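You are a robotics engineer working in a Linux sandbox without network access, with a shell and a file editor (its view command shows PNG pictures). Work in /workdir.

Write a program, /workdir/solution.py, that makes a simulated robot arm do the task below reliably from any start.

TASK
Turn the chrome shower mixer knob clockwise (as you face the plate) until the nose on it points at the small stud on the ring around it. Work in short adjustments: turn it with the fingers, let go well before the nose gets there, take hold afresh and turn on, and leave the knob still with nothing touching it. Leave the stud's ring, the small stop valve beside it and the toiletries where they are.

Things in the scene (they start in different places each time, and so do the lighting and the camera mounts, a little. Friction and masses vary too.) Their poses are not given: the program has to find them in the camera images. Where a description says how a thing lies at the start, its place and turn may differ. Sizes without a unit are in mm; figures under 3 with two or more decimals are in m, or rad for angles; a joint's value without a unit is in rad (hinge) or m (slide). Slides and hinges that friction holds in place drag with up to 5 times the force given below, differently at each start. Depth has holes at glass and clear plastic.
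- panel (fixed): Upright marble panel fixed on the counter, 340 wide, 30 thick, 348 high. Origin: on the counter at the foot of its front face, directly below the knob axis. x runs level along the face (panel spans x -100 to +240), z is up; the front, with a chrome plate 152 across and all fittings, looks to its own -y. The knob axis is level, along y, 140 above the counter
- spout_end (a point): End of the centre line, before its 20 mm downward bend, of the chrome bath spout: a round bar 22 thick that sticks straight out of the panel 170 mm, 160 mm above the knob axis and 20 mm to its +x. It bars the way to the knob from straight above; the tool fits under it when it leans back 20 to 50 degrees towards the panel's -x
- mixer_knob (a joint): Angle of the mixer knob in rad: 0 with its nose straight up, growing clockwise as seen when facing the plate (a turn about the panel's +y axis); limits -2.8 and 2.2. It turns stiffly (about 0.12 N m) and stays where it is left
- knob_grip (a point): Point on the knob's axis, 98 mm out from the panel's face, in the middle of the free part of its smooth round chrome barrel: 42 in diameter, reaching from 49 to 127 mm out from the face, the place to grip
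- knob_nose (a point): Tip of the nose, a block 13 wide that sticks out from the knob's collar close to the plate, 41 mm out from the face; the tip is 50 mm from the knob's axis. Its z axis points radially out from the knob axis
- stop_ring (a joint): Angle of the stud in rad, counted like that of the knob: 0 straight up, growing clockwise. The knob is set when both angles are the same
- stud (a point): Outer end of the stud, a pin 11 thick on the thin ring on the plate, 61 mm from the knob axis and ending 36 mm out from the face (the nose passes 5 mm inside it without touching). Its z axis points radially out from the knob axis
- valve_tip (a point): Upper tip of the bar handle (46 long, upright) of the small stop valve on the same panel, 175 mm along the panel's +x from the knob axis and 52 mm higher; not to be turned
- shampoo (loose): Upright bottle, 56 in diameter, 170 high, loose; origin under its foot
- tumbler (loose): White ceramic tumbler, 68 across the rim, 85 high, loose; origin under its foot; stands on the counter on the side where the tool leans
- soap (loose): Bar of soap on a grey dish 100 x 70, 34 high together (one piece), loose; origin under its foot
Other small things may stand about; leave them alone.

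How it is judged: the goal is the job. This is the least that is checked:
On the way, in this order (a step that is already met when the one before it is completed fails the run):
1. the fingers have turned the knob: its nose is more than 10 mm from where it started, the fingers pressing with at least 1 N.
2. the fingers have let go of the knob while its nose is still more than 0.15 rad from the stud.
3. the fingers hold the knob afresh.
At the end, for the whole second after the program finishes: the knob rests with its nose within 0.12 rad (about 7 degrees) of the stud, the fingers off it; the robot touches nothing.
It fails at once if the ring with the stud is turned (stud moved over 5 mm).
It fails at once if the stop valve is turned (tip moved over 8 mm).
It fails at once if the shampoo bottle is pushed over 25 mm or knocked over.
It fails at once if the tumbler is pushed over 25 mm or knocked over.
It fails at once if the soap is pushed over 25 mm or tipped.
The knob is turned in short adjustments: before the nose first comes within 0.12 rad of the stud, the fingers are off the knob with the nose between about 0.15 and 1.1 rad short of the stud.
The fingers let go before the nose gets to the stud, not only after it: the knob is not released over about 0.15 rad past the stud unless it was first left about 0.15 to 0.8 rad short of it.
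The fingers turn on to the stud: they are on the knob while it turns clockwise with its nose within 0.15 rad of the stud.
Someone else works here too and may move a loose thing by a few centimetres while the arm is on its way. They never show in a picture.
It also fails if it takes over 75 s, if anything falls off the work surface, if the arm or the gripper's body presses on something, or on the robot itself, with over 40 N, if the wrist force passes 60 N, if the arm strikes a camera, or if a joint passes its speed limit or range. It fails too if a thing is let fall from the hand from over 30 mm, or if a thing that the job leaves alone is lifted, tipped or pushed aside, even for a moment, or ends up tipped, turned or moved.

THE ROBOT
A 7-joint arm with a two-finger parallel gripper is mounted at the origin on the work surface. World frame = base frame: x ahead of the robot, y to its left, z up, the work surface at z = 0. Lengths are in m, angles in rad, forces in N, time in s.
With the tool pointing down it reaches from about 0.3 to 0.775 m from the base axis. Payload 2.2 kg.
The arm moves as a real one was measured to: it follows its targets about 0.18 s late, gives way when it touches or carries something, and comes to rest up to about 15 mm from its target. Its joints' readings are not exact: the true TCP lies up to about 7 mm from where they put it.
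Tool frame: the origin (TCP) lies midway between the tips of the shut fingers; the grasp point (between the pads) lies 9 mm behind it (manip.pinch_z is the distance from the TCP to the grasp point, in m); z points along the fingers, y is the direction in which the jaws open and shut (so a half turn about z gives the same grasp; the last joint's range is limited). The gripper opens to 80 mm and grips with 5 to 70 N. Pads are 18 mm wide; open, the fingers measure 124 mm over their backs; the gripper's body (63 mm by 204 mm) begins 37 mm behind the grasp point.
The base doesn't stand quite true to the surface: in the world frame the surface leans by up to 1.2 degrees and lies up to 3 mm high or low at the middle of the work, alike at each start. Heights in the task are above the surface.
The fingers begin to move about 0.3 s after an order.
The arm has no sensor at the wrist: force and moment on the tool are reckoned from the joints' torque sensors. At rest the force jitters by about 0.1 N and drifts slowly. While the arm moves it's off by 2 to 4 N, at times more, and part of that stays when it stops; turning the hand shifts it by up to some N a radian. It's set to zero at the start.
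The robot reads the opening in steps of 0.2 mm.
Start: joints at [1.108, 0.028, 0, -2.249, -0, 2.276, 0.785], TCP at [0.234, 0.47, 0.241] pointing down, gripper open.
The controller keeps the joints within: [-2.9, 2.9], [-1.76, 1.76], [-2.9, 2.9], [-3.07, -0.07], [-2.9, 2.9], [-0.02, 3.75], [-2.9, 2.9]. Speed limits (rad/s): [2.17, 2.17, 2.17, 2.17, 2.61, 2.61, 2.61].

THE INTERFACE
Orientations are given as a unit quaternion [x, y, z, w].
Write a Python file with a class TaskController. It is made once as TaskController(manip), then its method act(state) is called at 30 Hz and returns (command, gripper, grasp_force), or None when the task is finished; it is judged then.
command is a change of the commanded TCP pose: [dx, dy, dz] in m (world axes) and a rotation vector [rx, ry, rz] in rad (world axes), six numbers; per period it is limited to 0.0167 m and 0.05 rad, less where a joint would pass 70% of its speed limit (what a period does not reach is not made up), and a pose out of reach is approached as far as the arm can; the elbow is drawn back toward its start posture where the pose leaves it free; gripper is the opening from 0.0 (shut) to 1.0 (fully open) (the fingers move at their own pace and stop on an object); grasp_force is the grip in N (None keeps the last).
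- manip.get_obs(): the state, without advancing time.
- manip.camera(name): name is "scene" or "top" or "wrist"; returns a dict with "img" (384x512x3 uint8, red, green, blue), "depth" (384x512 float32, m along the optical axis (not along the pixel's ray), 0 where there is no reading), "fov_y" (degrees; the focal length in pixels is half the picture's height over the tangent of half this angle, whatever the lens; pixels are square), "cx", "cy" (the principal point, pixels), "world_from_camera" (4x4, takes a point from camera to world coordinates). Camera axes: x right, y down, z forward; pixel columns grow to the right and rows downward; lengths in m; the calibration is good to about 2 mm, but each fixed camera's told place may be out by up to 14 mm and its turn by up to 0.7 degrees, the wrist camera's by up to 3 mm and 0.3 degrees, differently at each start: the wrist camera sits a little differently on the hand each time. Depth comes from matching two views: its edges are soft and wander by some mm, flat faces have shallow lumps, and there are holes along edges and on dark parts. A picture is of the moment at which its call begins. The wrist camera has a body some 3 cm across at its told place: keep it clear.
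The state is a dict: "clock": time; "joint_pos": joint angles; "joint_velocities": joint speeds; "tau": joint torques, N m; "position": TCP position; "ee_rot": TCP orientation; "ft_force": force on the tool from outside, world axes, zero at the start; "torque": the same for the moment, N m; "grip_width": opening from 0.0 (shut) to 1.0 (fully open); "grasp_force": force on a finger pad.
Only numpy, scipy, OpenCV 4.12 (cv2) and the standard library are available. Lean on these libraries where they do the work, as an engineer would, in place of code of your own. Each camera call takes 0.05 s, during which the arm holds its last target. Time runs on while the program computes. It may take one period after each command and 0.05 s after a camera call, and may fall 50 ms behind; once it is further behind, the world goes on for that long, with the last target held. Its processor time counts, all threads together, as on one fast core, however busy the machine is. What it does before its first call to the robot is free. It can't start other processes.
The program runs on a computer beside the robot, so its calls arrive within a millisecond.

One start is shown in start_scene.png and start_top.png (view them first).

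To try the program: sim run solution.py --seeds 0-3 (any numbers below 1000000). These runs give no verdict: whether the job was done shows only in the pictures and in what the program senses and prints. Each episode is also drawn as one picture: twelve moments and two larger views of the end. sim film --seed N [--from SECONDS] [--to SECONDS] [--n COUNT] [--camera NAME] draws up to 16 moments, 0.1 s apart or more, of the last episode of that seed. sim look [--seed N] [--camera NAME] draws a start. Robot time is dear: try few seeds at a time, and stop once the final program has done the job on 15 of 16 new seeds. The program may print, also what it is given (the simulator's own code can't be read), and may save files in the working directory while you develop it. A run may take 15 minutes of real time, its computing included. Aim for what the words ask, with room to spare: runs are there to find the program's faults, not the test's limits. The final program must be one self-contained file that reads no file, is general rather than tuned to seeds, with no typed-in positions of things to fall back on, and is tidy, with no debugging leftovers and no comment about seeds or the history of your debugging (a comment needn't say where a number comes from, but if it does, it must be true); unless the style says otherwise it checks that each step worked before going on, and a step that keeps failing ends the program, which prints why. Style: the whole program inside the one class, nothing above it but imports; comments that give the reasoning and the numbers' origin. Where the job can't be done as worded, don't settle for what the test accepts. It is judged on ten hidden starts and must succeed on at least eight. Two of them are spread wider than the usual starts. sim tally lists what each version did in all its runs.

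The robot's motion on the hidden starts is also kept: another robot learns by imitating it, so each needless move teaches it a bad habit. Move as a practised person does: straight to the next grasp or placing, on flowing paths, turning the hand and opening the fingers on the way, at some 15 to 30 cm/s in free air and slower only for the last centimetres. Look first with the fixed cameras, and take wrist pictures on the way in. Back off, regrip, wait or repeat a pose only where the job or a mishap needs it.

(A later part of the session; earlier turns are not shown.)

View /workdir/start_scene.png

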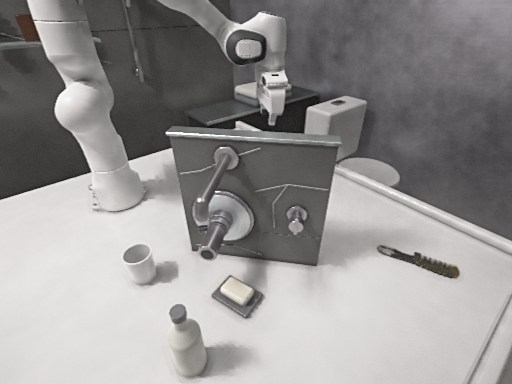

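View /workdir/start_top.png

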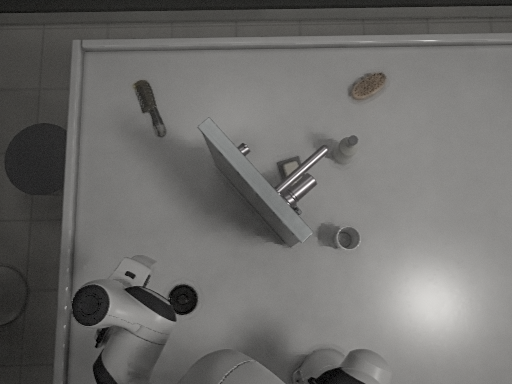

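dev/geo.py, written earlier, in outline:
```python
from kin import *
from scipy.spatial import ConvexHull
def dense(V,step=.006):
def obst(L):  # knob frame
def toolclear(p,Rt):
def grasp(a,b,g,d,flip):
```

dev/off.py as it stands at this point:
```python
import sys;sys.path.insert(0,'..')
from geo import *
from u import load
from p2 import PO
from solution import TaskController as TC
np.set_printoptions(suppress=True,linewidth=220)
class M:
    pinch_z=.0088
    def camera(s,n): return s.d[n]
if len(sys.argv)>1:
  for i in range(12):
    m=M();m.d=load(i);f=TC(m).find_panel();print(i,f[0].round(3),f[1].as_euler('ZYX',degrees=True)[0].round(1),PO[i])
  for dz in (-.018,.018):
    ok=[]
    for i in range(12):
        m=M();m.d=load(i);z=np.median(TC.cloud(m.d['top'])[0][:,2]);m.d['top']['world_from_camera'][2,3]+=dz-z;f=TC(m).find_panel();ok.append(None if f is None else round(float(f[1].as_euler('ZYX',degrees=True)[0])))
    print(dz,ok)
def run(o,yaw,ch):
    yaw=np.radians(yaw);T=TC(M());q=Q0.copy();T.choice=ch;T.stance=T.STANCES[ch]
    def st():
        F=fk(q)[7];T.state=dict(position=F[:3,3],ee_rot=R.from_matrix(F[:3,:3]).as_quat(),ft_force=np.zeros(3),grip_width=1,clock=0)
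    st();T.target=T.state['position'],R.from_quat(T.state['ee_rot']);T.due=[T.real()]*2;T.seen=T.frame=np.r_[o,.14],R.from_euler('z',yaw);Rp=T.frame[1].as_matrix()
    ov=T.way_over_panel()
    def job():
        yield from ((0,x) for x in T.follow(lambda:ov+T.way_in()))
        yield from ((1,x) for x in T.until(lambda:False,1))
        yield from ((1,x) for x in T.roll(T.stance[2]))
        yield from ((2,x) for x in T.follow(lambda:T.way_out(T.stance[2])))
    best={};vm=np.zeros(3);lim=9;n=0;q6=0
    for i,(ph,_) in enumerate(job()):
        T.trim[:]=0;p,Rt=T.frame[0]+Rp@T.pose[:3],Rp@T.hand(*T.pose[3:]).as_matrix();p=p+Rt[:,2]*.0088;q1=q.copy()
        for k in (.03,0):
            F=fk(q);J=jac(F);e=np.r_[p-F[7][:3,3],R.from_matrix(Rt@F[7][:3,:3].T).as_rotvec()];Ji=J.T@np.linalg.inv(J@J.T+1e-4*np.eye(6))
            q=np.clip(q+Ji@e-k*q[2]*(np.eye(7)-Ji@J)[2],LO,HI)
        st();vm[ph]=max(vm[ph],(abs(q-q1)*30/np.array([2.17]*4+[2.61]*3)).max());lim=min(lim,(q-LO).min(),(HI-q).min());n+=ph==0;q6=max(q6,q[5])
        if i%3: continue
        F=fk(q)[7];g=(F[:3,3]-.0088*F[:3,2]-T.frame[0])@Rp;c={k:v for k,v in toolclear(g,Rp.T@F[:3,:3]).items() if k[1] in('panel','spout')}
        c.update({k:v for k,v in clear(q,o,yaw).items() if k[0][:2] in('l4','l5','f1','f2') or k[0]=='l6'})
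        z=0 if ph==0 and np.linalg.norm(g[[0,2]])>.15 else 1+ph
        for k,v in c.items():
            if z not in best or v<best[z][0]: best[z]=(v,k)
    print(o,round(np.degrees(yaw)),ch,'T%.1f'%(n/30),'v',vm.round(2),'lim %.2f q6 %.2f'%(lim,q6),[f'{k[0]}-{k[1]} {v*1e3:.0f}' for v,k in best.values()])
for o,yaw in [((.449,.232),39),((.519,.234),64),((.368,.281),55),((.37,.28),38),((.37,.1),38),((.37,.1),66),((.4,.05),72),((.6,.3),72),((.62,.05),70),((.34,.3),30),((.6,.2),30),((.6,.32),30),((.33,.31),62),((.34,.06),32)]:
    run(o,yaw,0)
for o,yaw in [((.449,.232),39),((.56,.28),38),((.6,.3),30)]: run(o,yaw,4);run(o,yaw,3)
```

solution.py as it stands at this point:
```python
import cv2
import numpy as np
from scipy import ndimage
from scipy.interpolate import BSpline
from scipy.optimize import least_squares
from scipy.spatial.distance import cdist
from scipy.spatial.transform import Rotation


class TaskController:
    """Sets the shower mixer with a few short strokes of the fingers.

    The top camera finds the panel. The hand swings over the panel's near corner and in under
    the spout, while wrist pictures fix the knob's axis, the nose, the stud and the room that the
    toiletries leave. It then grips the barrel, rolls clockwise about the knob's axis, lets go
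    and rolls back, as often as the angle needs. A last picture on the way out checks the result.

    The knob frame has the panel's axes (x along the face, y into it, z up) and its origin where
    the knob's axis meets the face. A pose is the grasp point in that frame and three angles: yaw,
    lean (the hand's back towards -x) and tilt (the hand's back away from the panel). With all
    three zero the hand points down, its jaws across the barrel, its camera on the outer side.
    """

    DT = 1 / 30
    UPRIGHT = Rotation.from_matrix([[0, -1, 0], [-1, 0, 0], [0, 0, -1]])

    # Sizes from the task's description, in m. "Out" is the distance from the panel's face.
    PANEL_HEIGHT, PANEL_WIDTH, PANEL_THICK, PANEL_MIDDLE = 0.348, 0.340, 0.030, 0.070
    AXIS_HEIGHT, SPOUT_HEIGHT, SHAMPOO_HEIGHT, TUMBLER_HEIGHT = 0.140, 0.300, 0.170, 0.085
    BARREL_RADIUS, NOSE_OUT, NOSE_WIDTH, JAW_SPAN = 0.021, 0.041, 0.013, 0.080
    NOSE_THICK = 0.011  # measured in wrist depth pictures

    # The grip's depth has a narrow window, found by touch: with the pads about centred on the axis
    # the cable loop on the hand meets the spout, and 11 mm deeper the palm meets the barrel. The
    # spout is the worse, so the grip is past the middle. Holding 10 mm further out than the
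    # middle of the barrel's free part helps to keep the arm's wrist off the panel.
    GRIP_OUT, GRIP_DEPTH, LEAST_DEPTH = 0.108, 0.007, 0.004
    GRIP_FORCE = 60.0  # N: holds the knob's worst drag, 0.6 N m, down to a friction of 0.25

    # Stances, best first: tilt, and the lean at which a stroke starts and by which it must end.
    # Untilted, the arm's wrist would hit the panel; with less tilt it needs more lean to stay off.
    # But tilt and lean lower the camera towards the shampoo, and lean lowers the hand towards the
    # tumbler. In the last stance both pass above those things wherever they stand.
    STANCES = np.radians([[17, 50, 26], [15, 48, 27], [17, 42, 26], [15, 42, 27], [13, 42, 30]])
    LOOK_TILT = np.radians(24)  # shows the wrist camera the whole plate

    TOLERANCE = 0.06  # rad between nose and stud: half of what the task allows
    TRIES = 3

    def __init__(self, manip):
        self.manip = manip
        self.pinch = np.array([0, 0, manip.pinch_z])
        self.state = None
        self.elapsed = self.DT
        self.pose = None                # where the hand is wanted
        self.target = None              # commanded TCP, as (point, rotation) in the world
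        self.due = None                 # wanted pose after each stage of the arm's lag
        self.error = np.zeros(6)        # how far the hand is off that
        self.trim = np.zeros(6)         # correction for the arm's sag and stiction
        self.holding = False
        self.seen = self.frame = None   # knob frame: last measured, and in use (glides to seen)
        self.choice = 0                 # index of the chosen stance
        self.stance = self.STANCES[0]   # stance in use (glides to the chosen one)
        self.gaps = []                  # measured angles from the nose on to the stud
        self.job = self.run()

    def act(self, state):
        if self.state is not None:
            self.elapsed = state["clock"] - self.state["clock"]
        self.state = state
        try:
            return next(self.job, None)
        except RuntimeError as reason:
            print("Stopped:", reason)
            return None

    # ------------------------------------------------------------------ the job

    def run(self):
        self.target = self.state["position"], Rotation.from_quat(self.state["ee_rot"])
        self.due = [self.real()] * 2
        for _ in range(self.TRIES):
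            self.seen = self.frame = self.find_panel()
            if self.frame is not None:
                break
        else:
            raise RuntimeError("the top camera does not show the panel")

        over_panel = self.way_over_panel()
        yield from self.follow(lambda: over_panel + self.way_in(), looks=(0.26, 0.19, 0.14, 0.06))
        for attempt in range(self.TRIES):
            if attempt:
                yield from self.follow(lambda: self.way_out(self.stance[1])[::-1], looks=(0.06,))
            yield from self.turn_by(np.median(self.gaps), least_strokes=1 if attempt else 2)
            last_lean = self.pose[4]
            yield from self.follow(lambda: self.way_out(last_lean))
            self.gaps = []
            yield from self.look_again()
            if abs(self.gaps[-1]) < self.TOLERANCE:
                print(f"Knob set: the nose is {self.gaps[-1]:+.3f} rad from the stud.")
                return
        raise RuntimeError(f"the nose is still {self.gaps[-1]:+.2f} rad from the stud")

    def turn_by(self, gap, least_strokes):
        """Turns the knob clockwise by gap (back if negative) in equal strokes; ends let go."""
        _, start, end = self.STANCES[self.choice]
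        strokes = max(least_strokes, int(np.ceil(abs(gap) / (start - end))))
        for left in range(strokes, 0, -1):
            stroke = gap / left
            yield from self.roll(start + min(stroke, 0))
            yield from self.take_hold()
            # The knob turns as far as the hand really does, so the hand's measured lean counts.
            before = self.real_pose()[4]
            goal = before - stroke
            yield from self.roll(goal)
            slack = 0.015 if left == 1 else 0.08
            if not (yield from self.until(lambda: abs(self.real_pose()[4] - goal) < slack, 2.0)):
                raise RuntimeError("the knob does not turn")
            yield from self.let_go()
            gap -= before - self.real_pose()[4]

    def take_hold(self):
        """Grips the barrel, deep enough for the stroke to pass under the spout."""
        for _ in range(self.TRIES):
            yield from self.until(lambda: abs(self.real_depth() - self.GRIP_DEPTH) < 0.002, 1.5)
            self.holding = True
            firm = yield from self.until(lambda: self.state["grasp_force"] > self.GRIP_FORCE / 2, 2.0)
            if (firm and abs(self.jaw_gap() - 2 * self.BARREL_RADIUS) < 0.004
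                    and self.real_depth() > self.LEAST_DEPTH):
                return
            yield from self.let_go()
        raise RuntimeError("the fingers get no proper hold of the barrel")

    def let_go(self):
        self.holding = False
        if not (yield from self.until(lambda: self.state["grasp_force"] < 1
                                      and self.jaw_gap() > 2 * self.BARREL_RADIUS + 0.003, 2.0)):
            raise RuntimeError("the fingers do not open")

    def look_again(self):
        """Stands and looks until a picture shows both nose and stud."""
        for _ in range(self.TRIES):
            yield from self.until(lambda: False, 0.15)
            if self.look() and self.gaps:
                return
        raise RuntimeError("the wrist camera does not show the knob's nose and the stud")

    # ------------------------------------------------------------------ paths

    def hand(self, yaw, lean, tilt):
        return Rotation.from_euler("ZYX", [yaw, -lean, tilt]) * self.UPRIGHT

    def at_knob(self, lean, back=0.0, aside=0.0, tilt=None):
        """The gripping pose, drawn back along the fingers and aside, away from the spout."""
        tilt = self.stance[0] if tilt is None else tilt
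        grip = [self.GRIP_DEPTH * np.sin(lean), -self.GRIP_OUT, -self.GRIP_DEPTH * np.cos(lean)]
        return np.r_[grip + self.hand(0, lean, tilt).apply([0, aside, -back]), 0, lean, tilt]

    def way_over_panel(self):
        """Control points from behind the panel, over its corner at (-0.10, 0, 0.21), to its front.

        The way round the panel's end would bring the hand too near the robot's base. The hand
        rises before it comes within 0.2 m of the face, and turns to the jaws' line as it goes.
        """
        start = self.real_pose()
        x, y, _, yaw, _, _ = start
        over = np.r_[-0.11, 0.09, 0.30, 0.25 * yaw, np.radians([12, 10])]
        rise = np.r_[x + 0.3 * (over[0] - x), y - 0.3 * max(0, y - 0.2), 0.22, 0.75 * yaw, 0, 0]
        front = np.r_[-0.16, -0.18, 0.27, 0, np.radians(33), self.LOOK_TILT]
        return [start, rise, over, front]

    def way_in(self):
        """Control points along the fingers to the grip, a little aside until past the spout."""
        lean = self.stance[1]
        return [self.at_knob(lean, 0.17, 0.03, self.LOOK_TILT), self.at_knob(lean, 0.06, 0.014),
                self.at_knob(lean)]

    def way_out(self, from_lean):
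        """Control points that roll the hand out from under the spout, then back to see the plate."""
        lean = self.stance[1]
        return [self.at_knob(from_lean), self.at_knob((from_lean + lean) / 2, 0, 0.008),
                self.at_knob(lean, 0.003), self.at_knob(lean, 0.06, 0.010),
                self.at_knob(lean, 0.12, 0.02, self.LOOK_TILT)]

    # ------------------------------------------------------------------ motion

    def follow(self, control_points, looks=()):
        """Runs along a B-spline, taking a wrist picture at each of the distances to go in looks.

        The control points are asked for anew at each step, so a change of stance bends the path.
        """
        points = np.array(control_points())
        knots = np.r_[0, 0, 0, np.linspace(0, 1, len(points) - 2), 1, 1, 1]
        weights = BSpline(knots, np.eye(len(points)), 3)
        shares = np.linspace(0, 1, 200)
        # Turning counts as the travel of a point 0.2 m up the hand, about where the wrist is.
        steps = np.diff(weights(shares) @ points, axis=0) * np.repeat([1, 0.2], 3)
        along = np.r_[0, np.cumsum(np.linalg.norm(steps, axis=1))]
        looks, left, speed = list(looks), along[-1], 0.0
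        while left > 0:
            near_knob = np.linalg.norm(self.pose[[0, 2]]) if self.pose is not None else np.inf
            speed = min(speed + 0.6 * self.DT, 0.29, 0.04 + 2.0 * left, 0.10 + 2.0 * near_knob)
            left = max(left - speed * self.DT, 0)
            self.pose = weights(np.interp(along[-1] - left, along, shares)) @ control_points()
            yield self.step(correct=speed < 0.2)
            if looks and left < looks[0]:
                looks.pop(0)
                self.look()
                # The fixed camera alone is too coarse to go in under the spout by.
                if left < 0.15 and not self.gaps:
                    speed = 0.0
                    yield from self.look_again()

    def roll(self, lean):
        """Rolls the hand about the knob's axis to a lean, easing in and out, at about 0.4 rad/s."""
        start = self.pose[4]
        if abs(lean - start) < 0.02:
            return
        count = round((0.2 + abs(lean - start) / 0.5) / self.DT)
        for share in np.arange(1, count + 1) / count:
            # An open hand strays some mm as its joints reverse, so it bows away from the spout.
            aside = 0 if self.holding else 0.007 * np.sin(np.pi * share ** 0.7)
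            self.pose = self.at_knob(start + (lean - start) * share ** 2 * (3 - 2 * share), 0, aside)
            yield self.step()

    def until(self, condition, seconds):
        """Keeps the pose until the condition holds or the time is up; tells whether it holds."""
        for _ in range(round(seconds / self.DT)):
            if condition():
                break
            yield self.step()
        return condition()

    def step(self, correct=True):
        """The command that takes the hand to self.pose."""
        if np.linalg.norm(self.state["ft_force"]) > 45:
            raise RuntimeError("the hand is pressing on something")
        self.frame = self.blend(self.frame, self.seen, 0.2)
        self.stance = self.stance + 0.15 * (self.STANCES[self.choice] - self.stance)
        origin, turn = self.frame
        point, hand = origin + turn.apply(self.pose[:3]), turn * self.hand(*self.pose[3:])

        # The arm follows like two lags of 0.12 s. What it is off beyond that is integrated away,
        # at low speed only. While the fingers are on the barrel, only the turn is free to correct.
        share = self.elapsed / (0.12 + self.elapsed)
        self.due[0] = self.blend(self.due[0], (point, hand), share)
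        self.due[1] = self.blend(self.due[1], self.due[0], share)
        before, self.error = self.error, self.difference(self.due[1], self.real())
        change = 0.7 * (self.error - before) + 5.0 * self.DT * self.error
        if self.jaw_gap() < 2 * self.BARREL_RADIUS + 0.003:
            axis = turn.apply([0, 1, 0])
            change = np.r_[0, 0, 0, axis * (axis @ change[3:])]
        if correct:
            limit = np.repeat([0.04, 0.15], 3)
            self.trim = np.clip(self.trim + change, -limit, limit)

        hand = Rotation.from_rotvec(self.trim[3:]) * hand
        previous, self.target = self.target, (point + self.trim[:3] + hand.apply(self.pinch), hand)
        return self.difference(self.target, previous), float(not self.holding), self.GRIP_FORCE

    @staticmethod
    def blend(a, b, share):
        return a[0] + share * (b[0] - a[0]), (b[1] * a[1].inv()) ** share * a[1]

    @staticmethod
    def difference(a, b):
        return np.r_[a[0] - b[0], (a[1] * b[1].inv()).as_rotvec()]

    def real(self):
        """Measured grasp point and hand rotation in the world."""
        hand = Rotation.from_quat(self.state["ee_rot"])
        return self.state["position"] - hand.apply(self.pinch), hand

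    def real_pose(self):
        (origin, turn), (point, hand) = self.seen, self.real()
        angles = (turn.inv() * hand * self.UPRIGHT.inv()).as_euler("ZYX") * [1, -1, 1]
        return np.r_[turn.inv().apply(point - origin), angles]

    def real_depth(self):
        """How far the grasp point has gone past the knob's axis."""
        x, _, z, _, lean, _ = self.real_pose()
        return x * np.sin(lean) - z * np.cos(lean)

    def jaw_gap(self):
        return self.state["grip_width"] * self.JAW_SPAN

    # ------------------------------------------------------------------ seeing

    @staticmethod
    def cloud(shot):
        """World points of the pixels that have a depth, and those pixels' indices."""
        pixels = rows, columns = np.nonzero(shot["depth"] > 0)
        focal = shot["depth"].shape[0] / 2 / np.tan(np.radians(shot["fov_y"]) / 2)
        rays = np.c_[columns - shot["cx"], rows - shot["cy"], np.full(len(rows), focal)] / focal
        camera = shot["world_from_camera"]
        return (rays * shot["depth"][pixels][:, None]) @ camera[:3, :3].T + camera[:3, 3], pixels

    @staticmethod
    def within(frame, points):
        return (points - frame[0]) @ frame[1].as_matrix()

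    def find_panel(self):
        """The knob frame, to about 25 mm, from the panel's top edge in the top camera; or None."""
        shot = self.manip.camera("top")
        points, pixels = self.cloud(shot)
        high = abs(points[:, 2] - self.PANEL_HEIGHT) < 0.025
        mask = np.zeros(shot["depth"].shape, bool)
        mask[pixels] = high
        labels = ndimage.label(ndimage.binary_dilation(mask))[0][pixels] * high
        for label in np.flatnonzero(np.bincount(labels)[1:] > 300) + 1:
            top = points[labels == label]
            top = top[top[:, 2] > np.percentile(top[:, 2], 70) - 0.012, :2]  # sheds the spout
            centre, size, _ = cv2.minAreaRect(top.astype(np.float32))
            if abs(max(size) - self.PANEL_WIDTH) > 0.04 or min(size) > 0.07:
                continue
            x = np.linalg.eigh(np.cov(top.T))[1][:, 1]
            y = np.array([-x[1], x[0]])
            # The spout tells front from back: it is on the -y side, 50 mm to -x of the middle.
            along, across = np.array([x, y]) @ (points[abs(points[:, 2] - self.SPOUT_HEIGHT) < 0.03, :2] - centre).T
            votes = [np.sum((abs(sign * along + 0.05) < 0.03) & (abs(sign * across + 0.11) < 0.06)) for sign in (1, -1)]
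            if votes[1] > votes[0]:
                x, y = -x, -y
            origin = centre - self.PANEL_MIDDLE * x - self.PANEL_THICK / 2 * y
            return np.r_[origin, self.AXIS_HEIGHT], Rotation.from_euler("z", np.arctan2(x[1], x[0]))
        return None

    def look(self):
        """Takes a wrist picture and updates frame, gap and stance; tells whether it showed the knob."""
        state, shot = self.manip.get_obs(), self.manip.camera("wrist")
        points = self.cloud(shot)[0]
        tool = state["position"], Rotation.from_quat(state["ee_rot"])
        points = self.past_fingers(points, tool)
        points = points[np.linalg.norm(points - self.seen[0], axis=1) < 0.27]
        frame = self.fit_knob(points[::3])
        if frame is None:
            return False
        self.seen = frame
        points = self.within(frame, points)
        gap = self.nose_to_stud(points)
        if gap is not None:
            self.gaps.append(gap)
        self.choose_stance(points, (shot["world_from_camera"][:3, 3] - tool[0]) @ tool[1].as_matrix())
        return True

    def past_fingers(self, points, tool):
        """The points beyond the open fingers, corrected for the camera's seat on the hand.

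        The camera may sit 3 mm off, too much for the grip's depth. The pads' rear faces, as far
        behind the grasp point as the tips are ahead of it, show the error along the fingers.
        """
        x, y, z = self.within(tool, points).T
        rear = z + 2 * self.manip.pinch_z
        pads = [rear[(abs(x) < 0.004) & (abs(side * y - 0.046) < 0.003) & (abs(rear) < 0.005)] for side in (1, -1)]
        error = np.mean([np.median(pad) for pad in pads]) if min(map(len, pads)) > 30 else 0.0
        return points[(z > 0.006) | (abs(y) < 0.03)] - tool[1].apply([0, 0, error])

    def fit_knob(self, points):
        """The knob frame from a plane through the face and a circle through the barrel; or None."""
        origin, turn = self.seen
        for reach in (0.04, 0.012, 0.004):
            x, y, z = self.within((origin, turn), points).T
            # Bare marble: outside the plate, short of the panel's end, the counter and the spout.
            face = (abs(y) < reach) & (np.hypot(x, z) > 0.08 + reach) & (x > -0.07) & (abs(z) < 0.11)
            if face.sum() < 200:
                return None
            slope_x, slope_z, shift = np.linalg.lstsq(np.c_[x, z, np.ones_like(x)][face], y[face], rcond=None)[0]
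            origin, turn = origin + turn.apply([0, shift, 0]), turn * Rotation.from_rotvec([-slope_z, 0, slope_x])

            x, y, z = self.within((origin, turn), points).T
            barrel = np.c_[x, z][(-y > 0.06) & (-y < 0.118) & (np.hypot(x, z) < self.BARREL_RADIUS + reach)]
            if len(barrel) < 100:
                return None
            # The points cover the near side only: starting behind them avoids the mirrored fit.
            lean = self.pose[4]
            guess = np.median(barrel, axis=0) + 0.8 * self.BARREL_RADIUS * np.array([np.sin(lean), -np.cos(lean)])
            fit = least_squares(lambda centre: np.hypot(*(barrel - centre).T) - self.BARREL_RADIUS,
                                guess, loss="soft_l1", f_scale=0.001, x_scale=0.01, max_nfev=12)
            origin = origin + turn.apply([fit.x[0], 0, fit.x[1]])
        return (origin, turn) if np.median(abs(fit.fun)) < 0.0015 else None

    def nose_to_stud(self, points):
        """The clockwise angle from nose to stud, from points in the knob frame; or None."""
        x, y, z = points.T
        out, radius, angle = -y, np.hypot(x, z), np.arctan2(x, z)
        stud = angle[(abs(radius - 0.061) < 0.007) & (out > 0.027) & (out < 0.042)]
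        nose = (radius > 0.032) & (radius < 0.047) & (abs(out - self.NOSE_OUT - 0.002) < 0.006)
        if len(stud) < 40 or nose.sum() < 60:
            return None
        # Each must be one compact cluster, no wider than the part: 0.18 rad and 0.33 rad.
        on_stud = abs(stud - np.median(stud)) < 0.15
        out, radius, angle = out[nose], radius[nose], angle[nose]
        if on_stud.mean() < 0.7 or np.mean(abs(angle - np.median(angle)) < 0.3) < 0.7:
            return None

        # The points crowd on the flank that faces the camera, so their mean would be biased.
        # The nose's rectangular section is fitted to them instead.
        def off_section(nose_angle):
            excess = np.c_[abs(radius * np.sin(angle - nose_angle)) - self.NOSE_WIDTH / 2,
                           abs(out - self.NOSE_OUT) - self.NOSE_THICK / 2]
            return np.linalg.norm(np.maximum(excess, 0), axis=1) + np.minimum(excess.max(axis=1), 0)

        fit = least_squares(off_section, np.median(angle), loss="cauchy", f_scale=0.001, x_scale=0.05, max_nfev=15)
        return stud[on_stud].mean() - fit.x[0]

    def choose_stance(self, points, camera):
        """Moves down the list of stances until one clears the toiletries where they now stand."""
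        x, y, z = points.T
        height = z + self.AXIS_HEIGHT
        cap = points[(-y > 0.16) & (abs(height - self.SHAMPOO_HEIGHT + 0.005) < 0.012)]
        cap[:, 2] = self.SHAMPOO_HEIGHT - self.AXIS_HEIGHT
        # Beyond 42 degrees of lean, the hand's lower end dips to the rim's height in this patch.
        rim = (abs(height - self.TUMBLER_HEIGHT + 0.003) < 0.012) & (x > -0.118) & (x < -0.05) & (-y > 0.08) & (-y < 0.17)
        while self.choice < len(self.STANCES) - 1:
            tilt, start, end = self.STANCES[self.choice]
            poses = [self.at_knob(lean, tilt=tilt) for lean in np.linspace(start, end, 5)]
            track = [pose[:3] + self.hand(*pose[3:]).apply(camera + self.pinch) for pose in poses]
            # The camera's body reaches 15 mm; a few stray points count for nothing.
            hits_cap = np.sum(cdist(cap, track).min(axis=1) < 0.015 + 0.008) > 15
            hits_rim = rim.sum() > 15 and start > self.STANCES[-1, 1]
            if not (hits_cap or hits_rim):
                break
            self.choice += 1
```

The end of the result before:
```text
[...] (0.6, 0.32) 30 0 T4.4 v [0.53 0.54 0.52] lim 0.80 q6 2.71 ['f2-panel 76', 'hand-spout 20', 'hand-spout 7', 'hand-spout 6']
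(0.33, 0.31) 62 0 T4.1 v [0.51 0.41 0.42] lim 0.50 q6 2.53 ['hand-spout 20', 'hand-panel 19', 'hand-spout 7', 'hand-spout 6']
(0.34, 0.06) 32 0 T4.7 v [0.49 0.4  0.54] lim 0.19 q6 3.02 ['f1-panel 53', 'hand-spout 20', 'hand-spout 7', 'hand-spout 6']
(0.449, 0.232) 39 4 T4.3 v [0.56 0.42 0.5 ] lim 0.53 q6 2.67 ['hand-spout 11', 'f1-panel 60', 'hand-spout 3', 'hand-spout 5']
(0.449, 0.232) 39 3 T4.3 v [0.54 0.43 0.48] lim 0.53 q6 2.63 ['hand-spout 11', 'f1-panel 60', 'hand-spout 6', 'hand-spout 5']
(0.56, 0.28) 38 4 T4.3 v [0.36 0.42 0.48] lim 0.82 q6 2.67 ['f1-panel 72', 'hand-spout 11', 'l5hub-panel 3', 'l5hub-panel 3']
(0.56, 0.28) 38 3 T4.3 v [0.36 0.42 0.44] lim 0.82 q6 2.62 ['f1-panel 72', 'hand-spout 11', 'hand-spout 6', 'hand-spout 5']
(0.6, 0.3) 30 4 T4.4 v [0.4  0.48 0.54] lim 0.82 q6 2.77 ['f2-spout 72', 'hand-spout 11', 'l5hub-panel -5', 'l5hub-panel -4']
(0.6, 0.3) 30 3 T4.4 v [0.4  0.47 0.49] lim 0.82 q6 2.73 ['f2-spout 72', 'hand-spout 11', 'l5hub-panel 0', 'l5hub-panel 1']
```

```bash
cd /workdir/dev; cat > off2.py <<'E'
from geo import *
from scipy.interpolate import BSpline
import itertools
from multiprocessing import Pool
d=np.radians
def atk(a,b,s=0,lat=0):
    a,b=d(a),d(b);return np.r_[np.array([.007*np.sin(a),-.108,-.007*np.cos(a)])+tool(a,b)@[0,lat,-s],0,a,b]
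POS=[((.37,.28),38),((.34,.3),30),((.35,.2),32),((.34,.06),32),((.4,.3),32),((.58,.08),68),((.6,.25),68),((.62,.05),70),((.36,.08),70)]
def ev(par):
    ov,fr,lk=par;out=[]
    for o,yaw in POS:
        yaw=d(yaw);Rp=R.from_euler('z',yaw).as_matrix();p0=(np.array([.2345,.47,.251])-np.r_[o,.14])@Rp;psi=d(153.5)-yaw
        c2=np.r_[ov[:3],.25*psi,d(ov[3:])];c1=np.r_[p0[0]+.3*(c2[0]-p0[0]),p0[1]-.3*max(0,p0[1]-.2),.22,.75*psi,0,0]
        C=np.array([np.r_[p0,psi,0,0],c1,c2,np.r_[fr[:3],0,d(fr[3:])],atk(*lk),atk(50,17,.06,.014),atk(50,17)])
        U=BSpline(np.r_[[0]*3,np.linspace(0,1,5),[1]*3],C,3)(np.linspace(0,1,200));L=np.r_[0,np.cumsum(np.linalg.norm(np.diff(U,axis=0)*np.repeat([1,.2],3),axis=1))]
        l=v=0;q=Q0.copy();vm=0;lim=9;m=9;i=0
        while l<L[-1]:
            v=min(v+.02,.29,.04+2*(L[-1]-l));l+=v/30;c=np.array([np.interp(l,L,U[:,k]) for k in range(6)]);Rt=Rp@R.from_euler('z',c[3]).as_matrix()@tool(c[4],c[5]);p=np.r_[o,.14]+Rp@c[:3]+Rt[:,2]*.0088;q1=q
            for k in(.03,0):
                F=fk(q);J=jac(F);e=np.r_[p-F[7][:3,3],R.from_matrix(Rt@F[7][:3,:3].T).as_rotvec()];Ji=J.T@np.linalg.inv(J@J.T+1e-4*np.eye(6))
                q=np.clip(q+Ji@e-k*q[2]*(np.eye(7)-Ji@J)[2],LO,HI)
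            vm=max(vm,(abs(q-q1)*30/np.array([2.17]*4+[2.61]*3)).max());lim=min(lim,(q-LO).min(),(HI-q).min());i+=1
            if i%4==0 and L[-1]-l>.17: m=min(m,min(clear(q,o,yaw).values()))
        out.append('%.2f/%.2f/%2.0f'%(min(vm,9),lim,m*1e3))
    return par,'L%.2f'%L[-1],out
if __name__=='__main__':
    print(POS)
    P=list(itertools.product([(-.11,.09,.3,12,10),(-.07,.09,.3,0,16),(-.04,.09,.31,0,22)],[(-.16,-.18,.27,33,24),(-.16,-.16,.27,18,30),(-.14,-.16,.28,10,26)],[(50,24,.17,.03),(42,26,.16,.05)]))
    for r in Pool(4).map(ev,P): print(r[0],r[1],*r[2])
E
OMP_NUM_THREADS=1 python3 off2.py
```

```text
[((0.37, 0.28), 38), ((0.34, 0.3), 30), ((0.35, 0.2), 32), ((0.34, 0.06), 32), ((0.4, 0.3), 32), ((0.58, 0.08), 68), ((0.6, 0.25), 68), ((0.62, 0.05), 70), ((0.36, 0.08), 70)]
((-0.11, 0.09, 0.3, 12, 10), (-0.16, -0.18, 0.27, 33, 24), (50, 24, 0.17, 0.03)) L1.12 1.16/0.05/52 1.62/0.00/49 1.01/0.03/52 0.49/0.19/53 1.21/0.00/56 0.61/0.69/53 0.41/0.81/61 9.00/0.00/53 0.63/0.47/47
((-0.11, 0.09, 0.3, 12, 10), (-0.16, -0.18, 0.27, 33, 24), (42, 26, 0.16, 0.05)) L1.11 2.89/0.00/52 1.53/0.00/49 1.02/0.05/52 0.51/0.20/53 1.39/0.00/56 0.64/0.69/53 0.43/0.81/61 9.00/0.00/-1 0.63/0.47/47
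((-0.11, 0.09, 0.3, 12, 10), (-0.16, -0.16, 0.27, 18, 30), (50, 24, 0.17, 0.03)) L1.12 1.26/0.18/54 1.63/0.00/51 1.05/0.03/56 0.53/0.20/57 1.60/0.00/58 0.72/0.69/57 0.52/0.81/65 9.00/0.00/36 0.56/0.47/50
((-0.11, 0.09, 0.3, 12, 10), (-0.16, -0.16, 0.27, 18, 30), (42, 26, 0.16, 0.05)) L1.11 1.20/0.22/54 1.56/0.00/51 1.07/0.06/56 0.52/0.21/57 1.43/0.21/58 0.76/0.63/57 0.55/0.81/65 9.00/0.00/-40 0.57/0.47/50
((-0.11, 0.09, 0.3, 12, 10), (-0.14, -0.16, 0.28, 10, 26), (50, 24, 0.17, 0.03)) L1.11 1.24/0.19/55 1.59/0.00/52 1.07/0.04/57 0.56/0.21/59 2.23/0.00/59 0.70/0.69/59 0.56/0.81/66 9.00/0.00/-32 0.51/0.48/53
((-0.11, 0.09, 0.3, 12, 10), (-0.14, -0.16, 0.28, 10, 26), (42, 26, 0.16, 0.05)) L1.11 1.22/0.23/55 1.56/0.00/52 1.09/0.07/57 0.56/0.22/59 1.43/0.22/59 0.74/0.69/59 0.59/0.81/66 9.00/0.00/60 0.52/0.48/53
((-0.07, 0.09, 0.3, 0, 16), (-0.16, -0.18, 0.27, 33, 24), (50, 24, 0.17, 0.03)) L1.11 1.35/0.00/52 1.64/0.00/50 1.06/0.03/52 0.53/0.20/53 1.32/0.00/52 0.53/0.74/53 0.32/0.82/56 9.00/0.00/18 0.51/0.55/52
((-0.07, 0.09, 0.3, 0, 16), (-0.16, -0.18, 0.27, 33, 24), (42, 26, 0.16, 0.05)) L1.11 1.10/0.21/52 1.57/0.00/50 1.07/0.06/52 0.53/0.21/53 3.26/0.00/52 0.56/0.73/53 0.34/0.82/56 8.21/0.00/53 0.52/0.55/52
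((-0.07, 0.09, 0.3, 0, 16), (-0.16, -0.16, 0.27, 18, 30), (50, 24, 0.17, 0.03)) L1.11 1.12/0.19/55 1.67/0.00/52 1.11/0.04/55 0.58/0.22/56 1.71/0.17/55 0.65/0.68/57 0.43/0.82/61 9.00/0.00/ 3 0.47/0.56/55
((-0.07, 0.09, 0.3, 0, 16), (-0.16, -0.16, 0.27, 18, 30), (42, 26, 0.16, 0.05)) L1.10 1.17/0.23/55 1.62/0.00/52 1.12/0.07/55 0.57/0.24/56 1.34/0.22/55 0.70/0.60/57 0.45/0.82/61 9.00/0.00/-40 0.48/0.56/55
((-0.07, 0.09, 0.3, 0, 16), (-0.14, -0.16, 0.28, 10, 26), (50, 24, 0.17, 0.03)) L1.11 1.15/0.20/57 1.63/0.00/54 1.11/0.04/58 0.60/0.23/60 1.81/0.19/57 0.63/0.74/61 0.48/0.82/63 9.00/0.00/-8 0.42/0.56/59
((-0.07, 0.09, 0.3, 0, 16), (-0.14, -0.16, 0.28, 10, 26), (42, 26, 0.16, 0.05)) L1.10 1.19/0.24/57 1.61/0.00/54 1.13/0.08/58 0.59/0.25/60 1.37/0.23/57 0.67/0.67/61 0.51/0.79/63 9.00/0.00/61 0.43/0.56/59
((-0.04, 0.09, 0.31, 0, 22), (-0.16, -0.18, 0.27, 33, 24), (50, 24, 0.17, 0.03)) L1.11 1.07/0.18/57 1.72/0.00/55 1.10/0.04/58 0.57/0.22/58 3.44/0.00/57 0.47/0.77/57 0.30/0.82/58 9.00/0.00/-6 0.44/0.62/58
((-0.04, 0.09, 0.31, 0, 22), (-0.16, -0.18, 0.27, 33, 24), (42, 26, 0.16, 0.05)) L1.10 1.13/0.22/57 1.64/0.00/55 1.13/0.07/58 0.57/0.24/58 1.32/0.19/57 0.52/0.71/57 0.33/0.82/58 9.00/0.00/-40 0.45/0.62/58
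((-0.04, 0.09, 0.31, 0, 22), (-0.16, -0.16, 0.27, 18, 30), (50, 24, 0.17, 0.03)) L1.11 1.11/0.20/60 1.76/0.00/57 1.16/0.05/61 0.59/0.24/62 1.31/0.18/60 0.59/0.65/61 0.38/0.82/62 9.00/0.00/14 0.41/0.62/61
((-0.04, 0.09, 0.31, 0, 22), (-0.16, -0.16, 0.27, 18, 30), (42, 26, 0.16, 0.05)) L1.10 1.10/0.24/60 1.72/0.00/57 1.17/0.08/61 0.60/0.26/62 1.25/0.22/60 0.65/0.55/61 0.39/0.81/62 9.00/0.00/-40 0.42/0.62/61
((-0.04, 0.09, 0.31, 0, 22), (-0.14, -0.16, 0.28, 10, 26), (50, 24, 0.17, 0.03)) L1.10 1.14/0.20/62 1.68/0.00/57 1.15/0.05/64 0.61/0.25/66 1.39/0.19/62 0.58/0.70/67 0.43/0.79/67 9.00/0.00/-15 0.36/0.62/65
((-0.04, 0.09, 0.31, 0, 22), (-0.14, -0.16, 0.28, 10, 26), (42, 26, 0.16, 0.05)) L1.10 1.13/0.24/62 1.67/0.00/57 1.17/0.09/64 0.63/0.27/66 1.29/0.23/62 0.61/0.63/67 0.45/0.73/67 9.00/0.00/58 0.38/0.62/65
```

```bash
cd /workdir/dev; python3 - <<'E'
s=open('off2.py').read()
s=s.replace("ov,fr,lk=par","ov,fr,lk,A,slow=par").replace("atk(*lk),atk(50,17,.06,.014),atk(50,17)","atk(A+lk[0],*lk[1:]),atk(A,17,.06,.014),atk(A,17)")
s=s.replace("v=min(v+.02,.29,","v=min(v+.02,np.interp(H[-6],[2.55,2.9],[.29,.07]) if slow else .29,").replace("l=v=0;","l=v=0;H=[2]*6;").replace("i+=1\n","i+=1;H.append(q[5])\n")
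s=s.replace("[(-.11,.09,.3,12,10),(-.07,.09,.3,0,16),(-.04,.09,.31,0,22)],[(-.16,-.18,.27,33,24),(-.16,-.16,.27,18,30),(-.14,-.16,.28,10,26)],[(50,24,.17,.03),(42,26,.16,.05)]","[(-.07,.09,.3,4,14)],[(-.15,-.16,.27,22,26)],[(0,24,.17,.03),(-5,25,.16,.04)],[50,42],[0,1]")
s=s.replace("((.62,.05),70),","((.6,.08),68),((.42,.28),38),")
open('off2.py','w').write(s)
E
OMP_NUM_THREADS=1 python3 off2.py
```

```text
[((0.37, 0.28), 38), ((0.34, 0.3), 30), ((0.35, 0.2), 32), ((0.34, 0.06), 32), ((0.4, 0.3), 32), ((0.58, 0.08), 68), ((0.6, 0.25), 68), ((0.6, 0.08), 68), ((0.42, 0.28), 38), ((0.36, 0.08), 70)]
((-0.07, 0.09, 0.3, 4, 14), (-0.15, -0.16, 0.27, 22, 26), (0, 24, 0.17, 0.03), 50, 0) L1.10 1.25/0.18/52 1.63/0.00/50 1.07/0.03/52 0.56/0.21/53 1.50/0.00/53 0.56/0.73/54 0.38/0.82/57 0.72/0.50/55 0.86/0.37/53 0.48/0.54/52
((-0.07, 0.09, 0.3, 4, 14), (-0.15, -0.16, 0.27, 22, 26), (0, 24, 0.17, 0.03), 50, 1) L1.10 1.07/0.18/52 1.06/0.00/50 1.04/0.03/52 0.56/0.21/53 1.03/0.00/53 0.56/0.73/54 0.38/0.82/57 0.72/0.50/55 0.86/0.37/53 0.48/0.54/52
((-0.07, 0.09, 0.3, 4, 14), (-0.15, -0.16, 0.27, 22, 26), (0, 24, 0.17, 0.03), 42, 0) L1.08 1.02/0.23/52 1.49/0.00/50 1.02/0.08/52 0.53/0.24/53 1.21/0.22/53 0.59/0.73/54 0.40/0.82/57 2.59/0.38/55 0.74/0.41/53 0.49/0.54/52
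((-0.07, 0.09, 0.3, 4, 14), (-0.15, -0.16, 0.27, 22, 26), (0, 24, 0.17, 0.03), 42, 1) L1.08 0.97/0.23/52 1.03/0.00/50 1.02/0.08/52 0.53/0.24/53 0.91/0.22/53 0.59/0.73/54 0.40/0.82/57 2.59/0.38/55 0.74/0.41/53 0.49/0.54/52
((-0.07, 0.09, 0.3, 4, 14), (-0.15, -0.16, 0.27, 22, 26), (-5, 25, 0.16, 0.04), 50, 0) L1.09 1.15/0.21/52 1.58/0.00/50 1.09/0.06/52 0.56/0.22/53 2.00/0.19/53 0.57/0.73/54 0.39/0.82/57 1.21/0.39/55 0.85/0.39/53 0.49/0.54/52
((-0.07, 0.09, 0.3, 4, 14), (-0.15, -0.16, 0.27, 22, 26), (-5, 25, 0.16, 0.04), 50, 1) L1.09 1.04/0.21/52 1.08/0.00/50 1.09/0.06/52 0.56/0.22/53 1.03/0.19/53 0.57/0.73/54 0.39/0.82/57 1.21/0.39/55 0.85/0.39/53 0.49/0.54/52
((-0.07, 0.09, 0.3, 4, 14), (-0.15, -0.16, 0.27, 22, 26), (-5, 25, 0.16, 0.04), 42, 0) L1.07 1.03/0.26/52 1.51/0.00/50 1.02/0.10/52 0.53/0.25/53 1.20/0.25/53 0.61/0.73/54 0.41/0.82/57 1.59/0.40/55 0.74/0.44/53 0.49/0.54/52
((-0.07, 0.09, 0.3, 4, 14), (-0.15, -0.16, 0.27, 22, 26), (-5, 25, 0.16, 0.04), 42, 1) L1.07 1.03/0.26/52 1.08/0.00/50 1.02/0.10/52 0.53/0.25/53 1.00/0.25/53 0.61/0.73/54 0.41/0.82/57 1.59/0.40/55 0.74/0.44/53 0.49/0.54/52
```

```bash
cd /workdir; python3 - <<'E'
s=open('solution.py').read()
s=s.replace("[[17, 50, 26], [15, 48, 27], [17, 42, 26], [15, 42, 27], [13, 42, 30]]","[[17, 50, 26], [15, 48, 28], [17, 42, 26], [15.5, 42, 27], [14, 42, 29]]")
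s=s.replace("LOOK_TILT = np.radians(24)","LOOK_TILT = np.radians(23)")
s=s.replace("np.r_[-0.11, 0.09, 0.30, 0.25 * yaw, np.radians([12, 10])]","np.r_[-0.07, 0.09, 0.30, 0.25 * yaw, np.radians([4, 14])]")
s=s.replace("np.r_[-0.16, -0.18, 0.27, 0, np.radians(33), self.LOOK_TILT]","np.r_[-0.15, -0.16, 0.27, 0, np.radians(24), self.LOOK_TILT]")
s=s.replace("self.at_knob(lean, 0.17, 0.03, self.LOOK_TILT)","self.at_knob(lean, 0.17, 0.025, self.LOOK_TILT)")
s=s.replace('''        over_panel = self.way_over_panel()
''','''        self.mind_the_wrist()
        over_panel = self.way_over_panel()
''')
s=s.replace('''    def turn_by(self''','''    def mind_the_wrist(self):
        """Slows the way in, and leans less, if the panel's face runs nearly towards the base.

        The hand then comes in almost in line with the forearm, where the wrist's joints have to
        swing fast and far. The angles are from trials on a kinematic model of the arm.
        """
        origin, turn = self.frame
        slant = np.degrees(turn.as_euler("ZYX")[0] - np.arctan2(origin[1], origin[0]))
        self.front_speed = np.interp(slant, [0, 15], [0.15, self.SPEED])
        if slant < 5:
            self.choice = np.argmin(self.STANCES[:, 1])

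    def turn_by(self''')
s=s.replace('''            near_knob = np.linalg.norm(self.pose[[0, 2]]) if self.pose is not None else np.inf
            speed = min(speed + 0.6 * self.DT, 0.29, 0.04 + 2.0 * left, 0.10 + 2.0 * near_knob)
''','''            off_axis = np.hypot(self.pose[0], self.pose[2])
            top_speed = np.interp(off_axis, [0, 0.10, 0.24, 0.30], [0.09, self.front_speed, self.front_speed, self.SPEED])
            speed = min(speed + 0.6 * self.DT, top_speed, 0.04 + 2.0 * left)
''')
s=s.replace("        self.mind_the_wrist()\n","        self.pose = self.real_pose()\n        self.mind_the_wrist()\n")
s=s.replace("        start = self.real_pose()\n        x, y, _, yaw, _, _ = start","        x, y, _, yaw, _, _ = self.pose").replace("return [start, rise, over, front]","return [self.pose, rise, over, front]")
s=s.replace("    DT = 1 / 30\n","    DT = 1 / 30\n    SPEED = 0.29  # m/s in free air\n")
s=s.replace("        self.gaps = []                  #","        self.front_speed = self.SPEED   # speed in front of the panel\n        self.gaps = []                  #")
s=s.replace("slack = 0.015 if left == 1 else 0.08","slack = 0.02 if left == 1 else 0.07")
open('solution.py','w').write(s)
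E
cd dev; sed -i 's/    ov=T.way_over_panel()/    T.pose=T.real_pose();T.mind_the_wrist();ov=T.way_over_panel()/; s/((.62,.05),70)/((.6,.08),68),((.42,.28),38),((.35,.2),32),((.4,.3),32),((.45,.25),36)/' off.py; python3 off.py
```

```text
(0.449, 0.232) 39 0 T4.5 v [0.59 0.45 0.41] lim 0.50 q6 2.59 ['hand-spout 20', 'f1-panel 54', 'hand-spout 7', 'hand-spout 6']
(0.519, 0.234) 64 0 T4.3 v [0.28 0.29 0.25] lim 0.81 q6 2.27 ['hand-spout 20', 'f1-panel 54', 'hand-spout 7', 'hand-spout 6']
(0.368, 0.281) 55 0 T4.1 v [0.58 0.41 0.39] lim 0.50 q6 2.54 ['hand-spout 20', 'f1-panel 51', 'hand-spout 7', 'hand-spout 6']
(0.37, 0.28) 38 0 T5.7 v [0.56 0.49 0.46] lim 0.22 q6 2.71 ['hand-spout 10', 'f1-panel 51', 'hand-spout 7', 'hand-spout 6']
(0.37, 0.1) 38 0 T4.6 v [0.67 0.38 0.36] lim 0.36 q6 2.51 ['f1-panel 53', 'hand-spout 20', 'hand-spout 7', 'hand-spout 6']
(0.37, 0.1) 66 0 T4.5 v [0.42 0.28 0.27] lim 0.57 q6 2.29 ['f1-panel 52', 'hand-spout 20', 'hand-spout 7', 'hand-spout 6']
(0.4, 0.05) 72 0 T4.6 v [0.5  0.24 0.22] lim 0.55 q6 2.28 ['f1-panel 52', 'hand-spout 20', 'hand-spout 7', 'hand-spout 6']
(0.6, 0.3) 72 0 T4.3 v [0.38 0.23 0.2 ] lim 0.82 q6 2.27 ['hand-spout 20', 'f1-panel 56', 'hand-spout 7', 'hand-spout 6']
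(0.6, 0.08) 68 0 T4.8 v [0.59 0.19 0.24] lim 0.72 q6 2.28 ['f1-panel 53', 'hand-spout 20', 'hand-spout 7', 'hand-spout 6']
(0.42, 0.28) 38 0 T5.2 v [0.48 0.48 0.44] lim 0.40 q6 2.67 ['hand-spout 9', 'f1-panel 53', 'hand-spout 7', 'hand-spout 7']
(0.35, 0.2) 32 0 T5.7 v [0.71 1.02 0.71] lim 0.08 q6 3.49 ['hand-spout 10', 'f1-panel 52', 'hand-spout 7', 'hand-spout 6']
(0.4, 0.3) 32 0 T5.9 v [0.62 0.54 0.5 ] lim 0.21 q6 2.82 ['hand-spout 9', 'f1-panel 52', 'hand-spout 7', 'hand-spout 7']
(0.45, 0.25) 36 0 T4.9 v [0.56 0.48 0.42] lim 0.43 q6 2.64 ['hand-spout 20', 'f1-panel 55', 'hand-spout 7', 'hand-spout 6']
(0.34, 0.3) 30 0 T5.9 v [0.83 0.69 0.75] lim 0.00 q6 3.75 ['hand-spout 10', 'f1-panel 50', 'hand-spout 7', 'hand-spout 6']
(0.6, 0.2) 30 0 T4.8 v [0.45 0.45 0.38] lim 0.82 q6 2.58 ['f1-panel 63', 'hand-spout 20', 'hand-spout 7', 'hand-spout 6']
(0.6, 0.32) 30 0 T5.3 v [0.26 0.47 0.4 ] lim 0.82 q6 2.72 ['f1-panel 65', 'hand-spout 9', 'hand-spout 7', 'hand-spout 7']
(0.33, 0.31) 62 0 T4.0 v [0.56 0.41 0.38] lim 0.49 q6 2.54 ['hand-spout 20', 'hand-panel 20', 'hand-spout 7', 'hand-spout 6']
(0.34, 0.06) 32 0 T4.7 v [0.57 0.4  0.59] lim 0.20 q6 2.99 ['f1-panel 53', 'hand-spout 20', 'hand-spout 7', 'hand-spout 6']
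(0.449, 0.232) 39 4 T4.5 v [0.52 0.42 0.44] lim 0.52 q6 2.66 ['hand-spout 11', 'f1-panel 54', 'hand-spout 4', 'hand-spout 4']
(0.449, 0.232) 39 3 T4.5 v [0.51 0.43 0.43] lim 0.53 q6 2.62 ['hand-spout 11', 'f1-panel 54', 'hand-spout 6', 'hand-spout 5']
(0.56, 0.28) 38 4 T4.5 v [0.36 0.42 0.41] lim 0.82 q6 2.65 ['f1-panel 60', 'hand-spout 11', 'hand-spout 4', 'hand-spout 4']
(0.56, 0.28) 38 3 T4.5 v [0.36 0.42 0.39] lim 0.82 q6 2.62 ['f1-panel 60', 'hand-spout 11', 'hand-spout 6', 'hand-spout 5']
(0.6, 0.3) 30 4 T5.1 v [0.3  0.46 0.39] lim 0.82 q6 2.70 ['f1-panel 65', 'hand-spout 10', 'hand-spout 7', 'hand-spout 6']
(0.6, 0.3) 30 3 T5.1 v [0.3  0.46 0.39] lim 0.82 q6 2.70 ['f1-panel 65', 'hand-spout 10', 'hand-spout 7', 'hand-spout 6']
```

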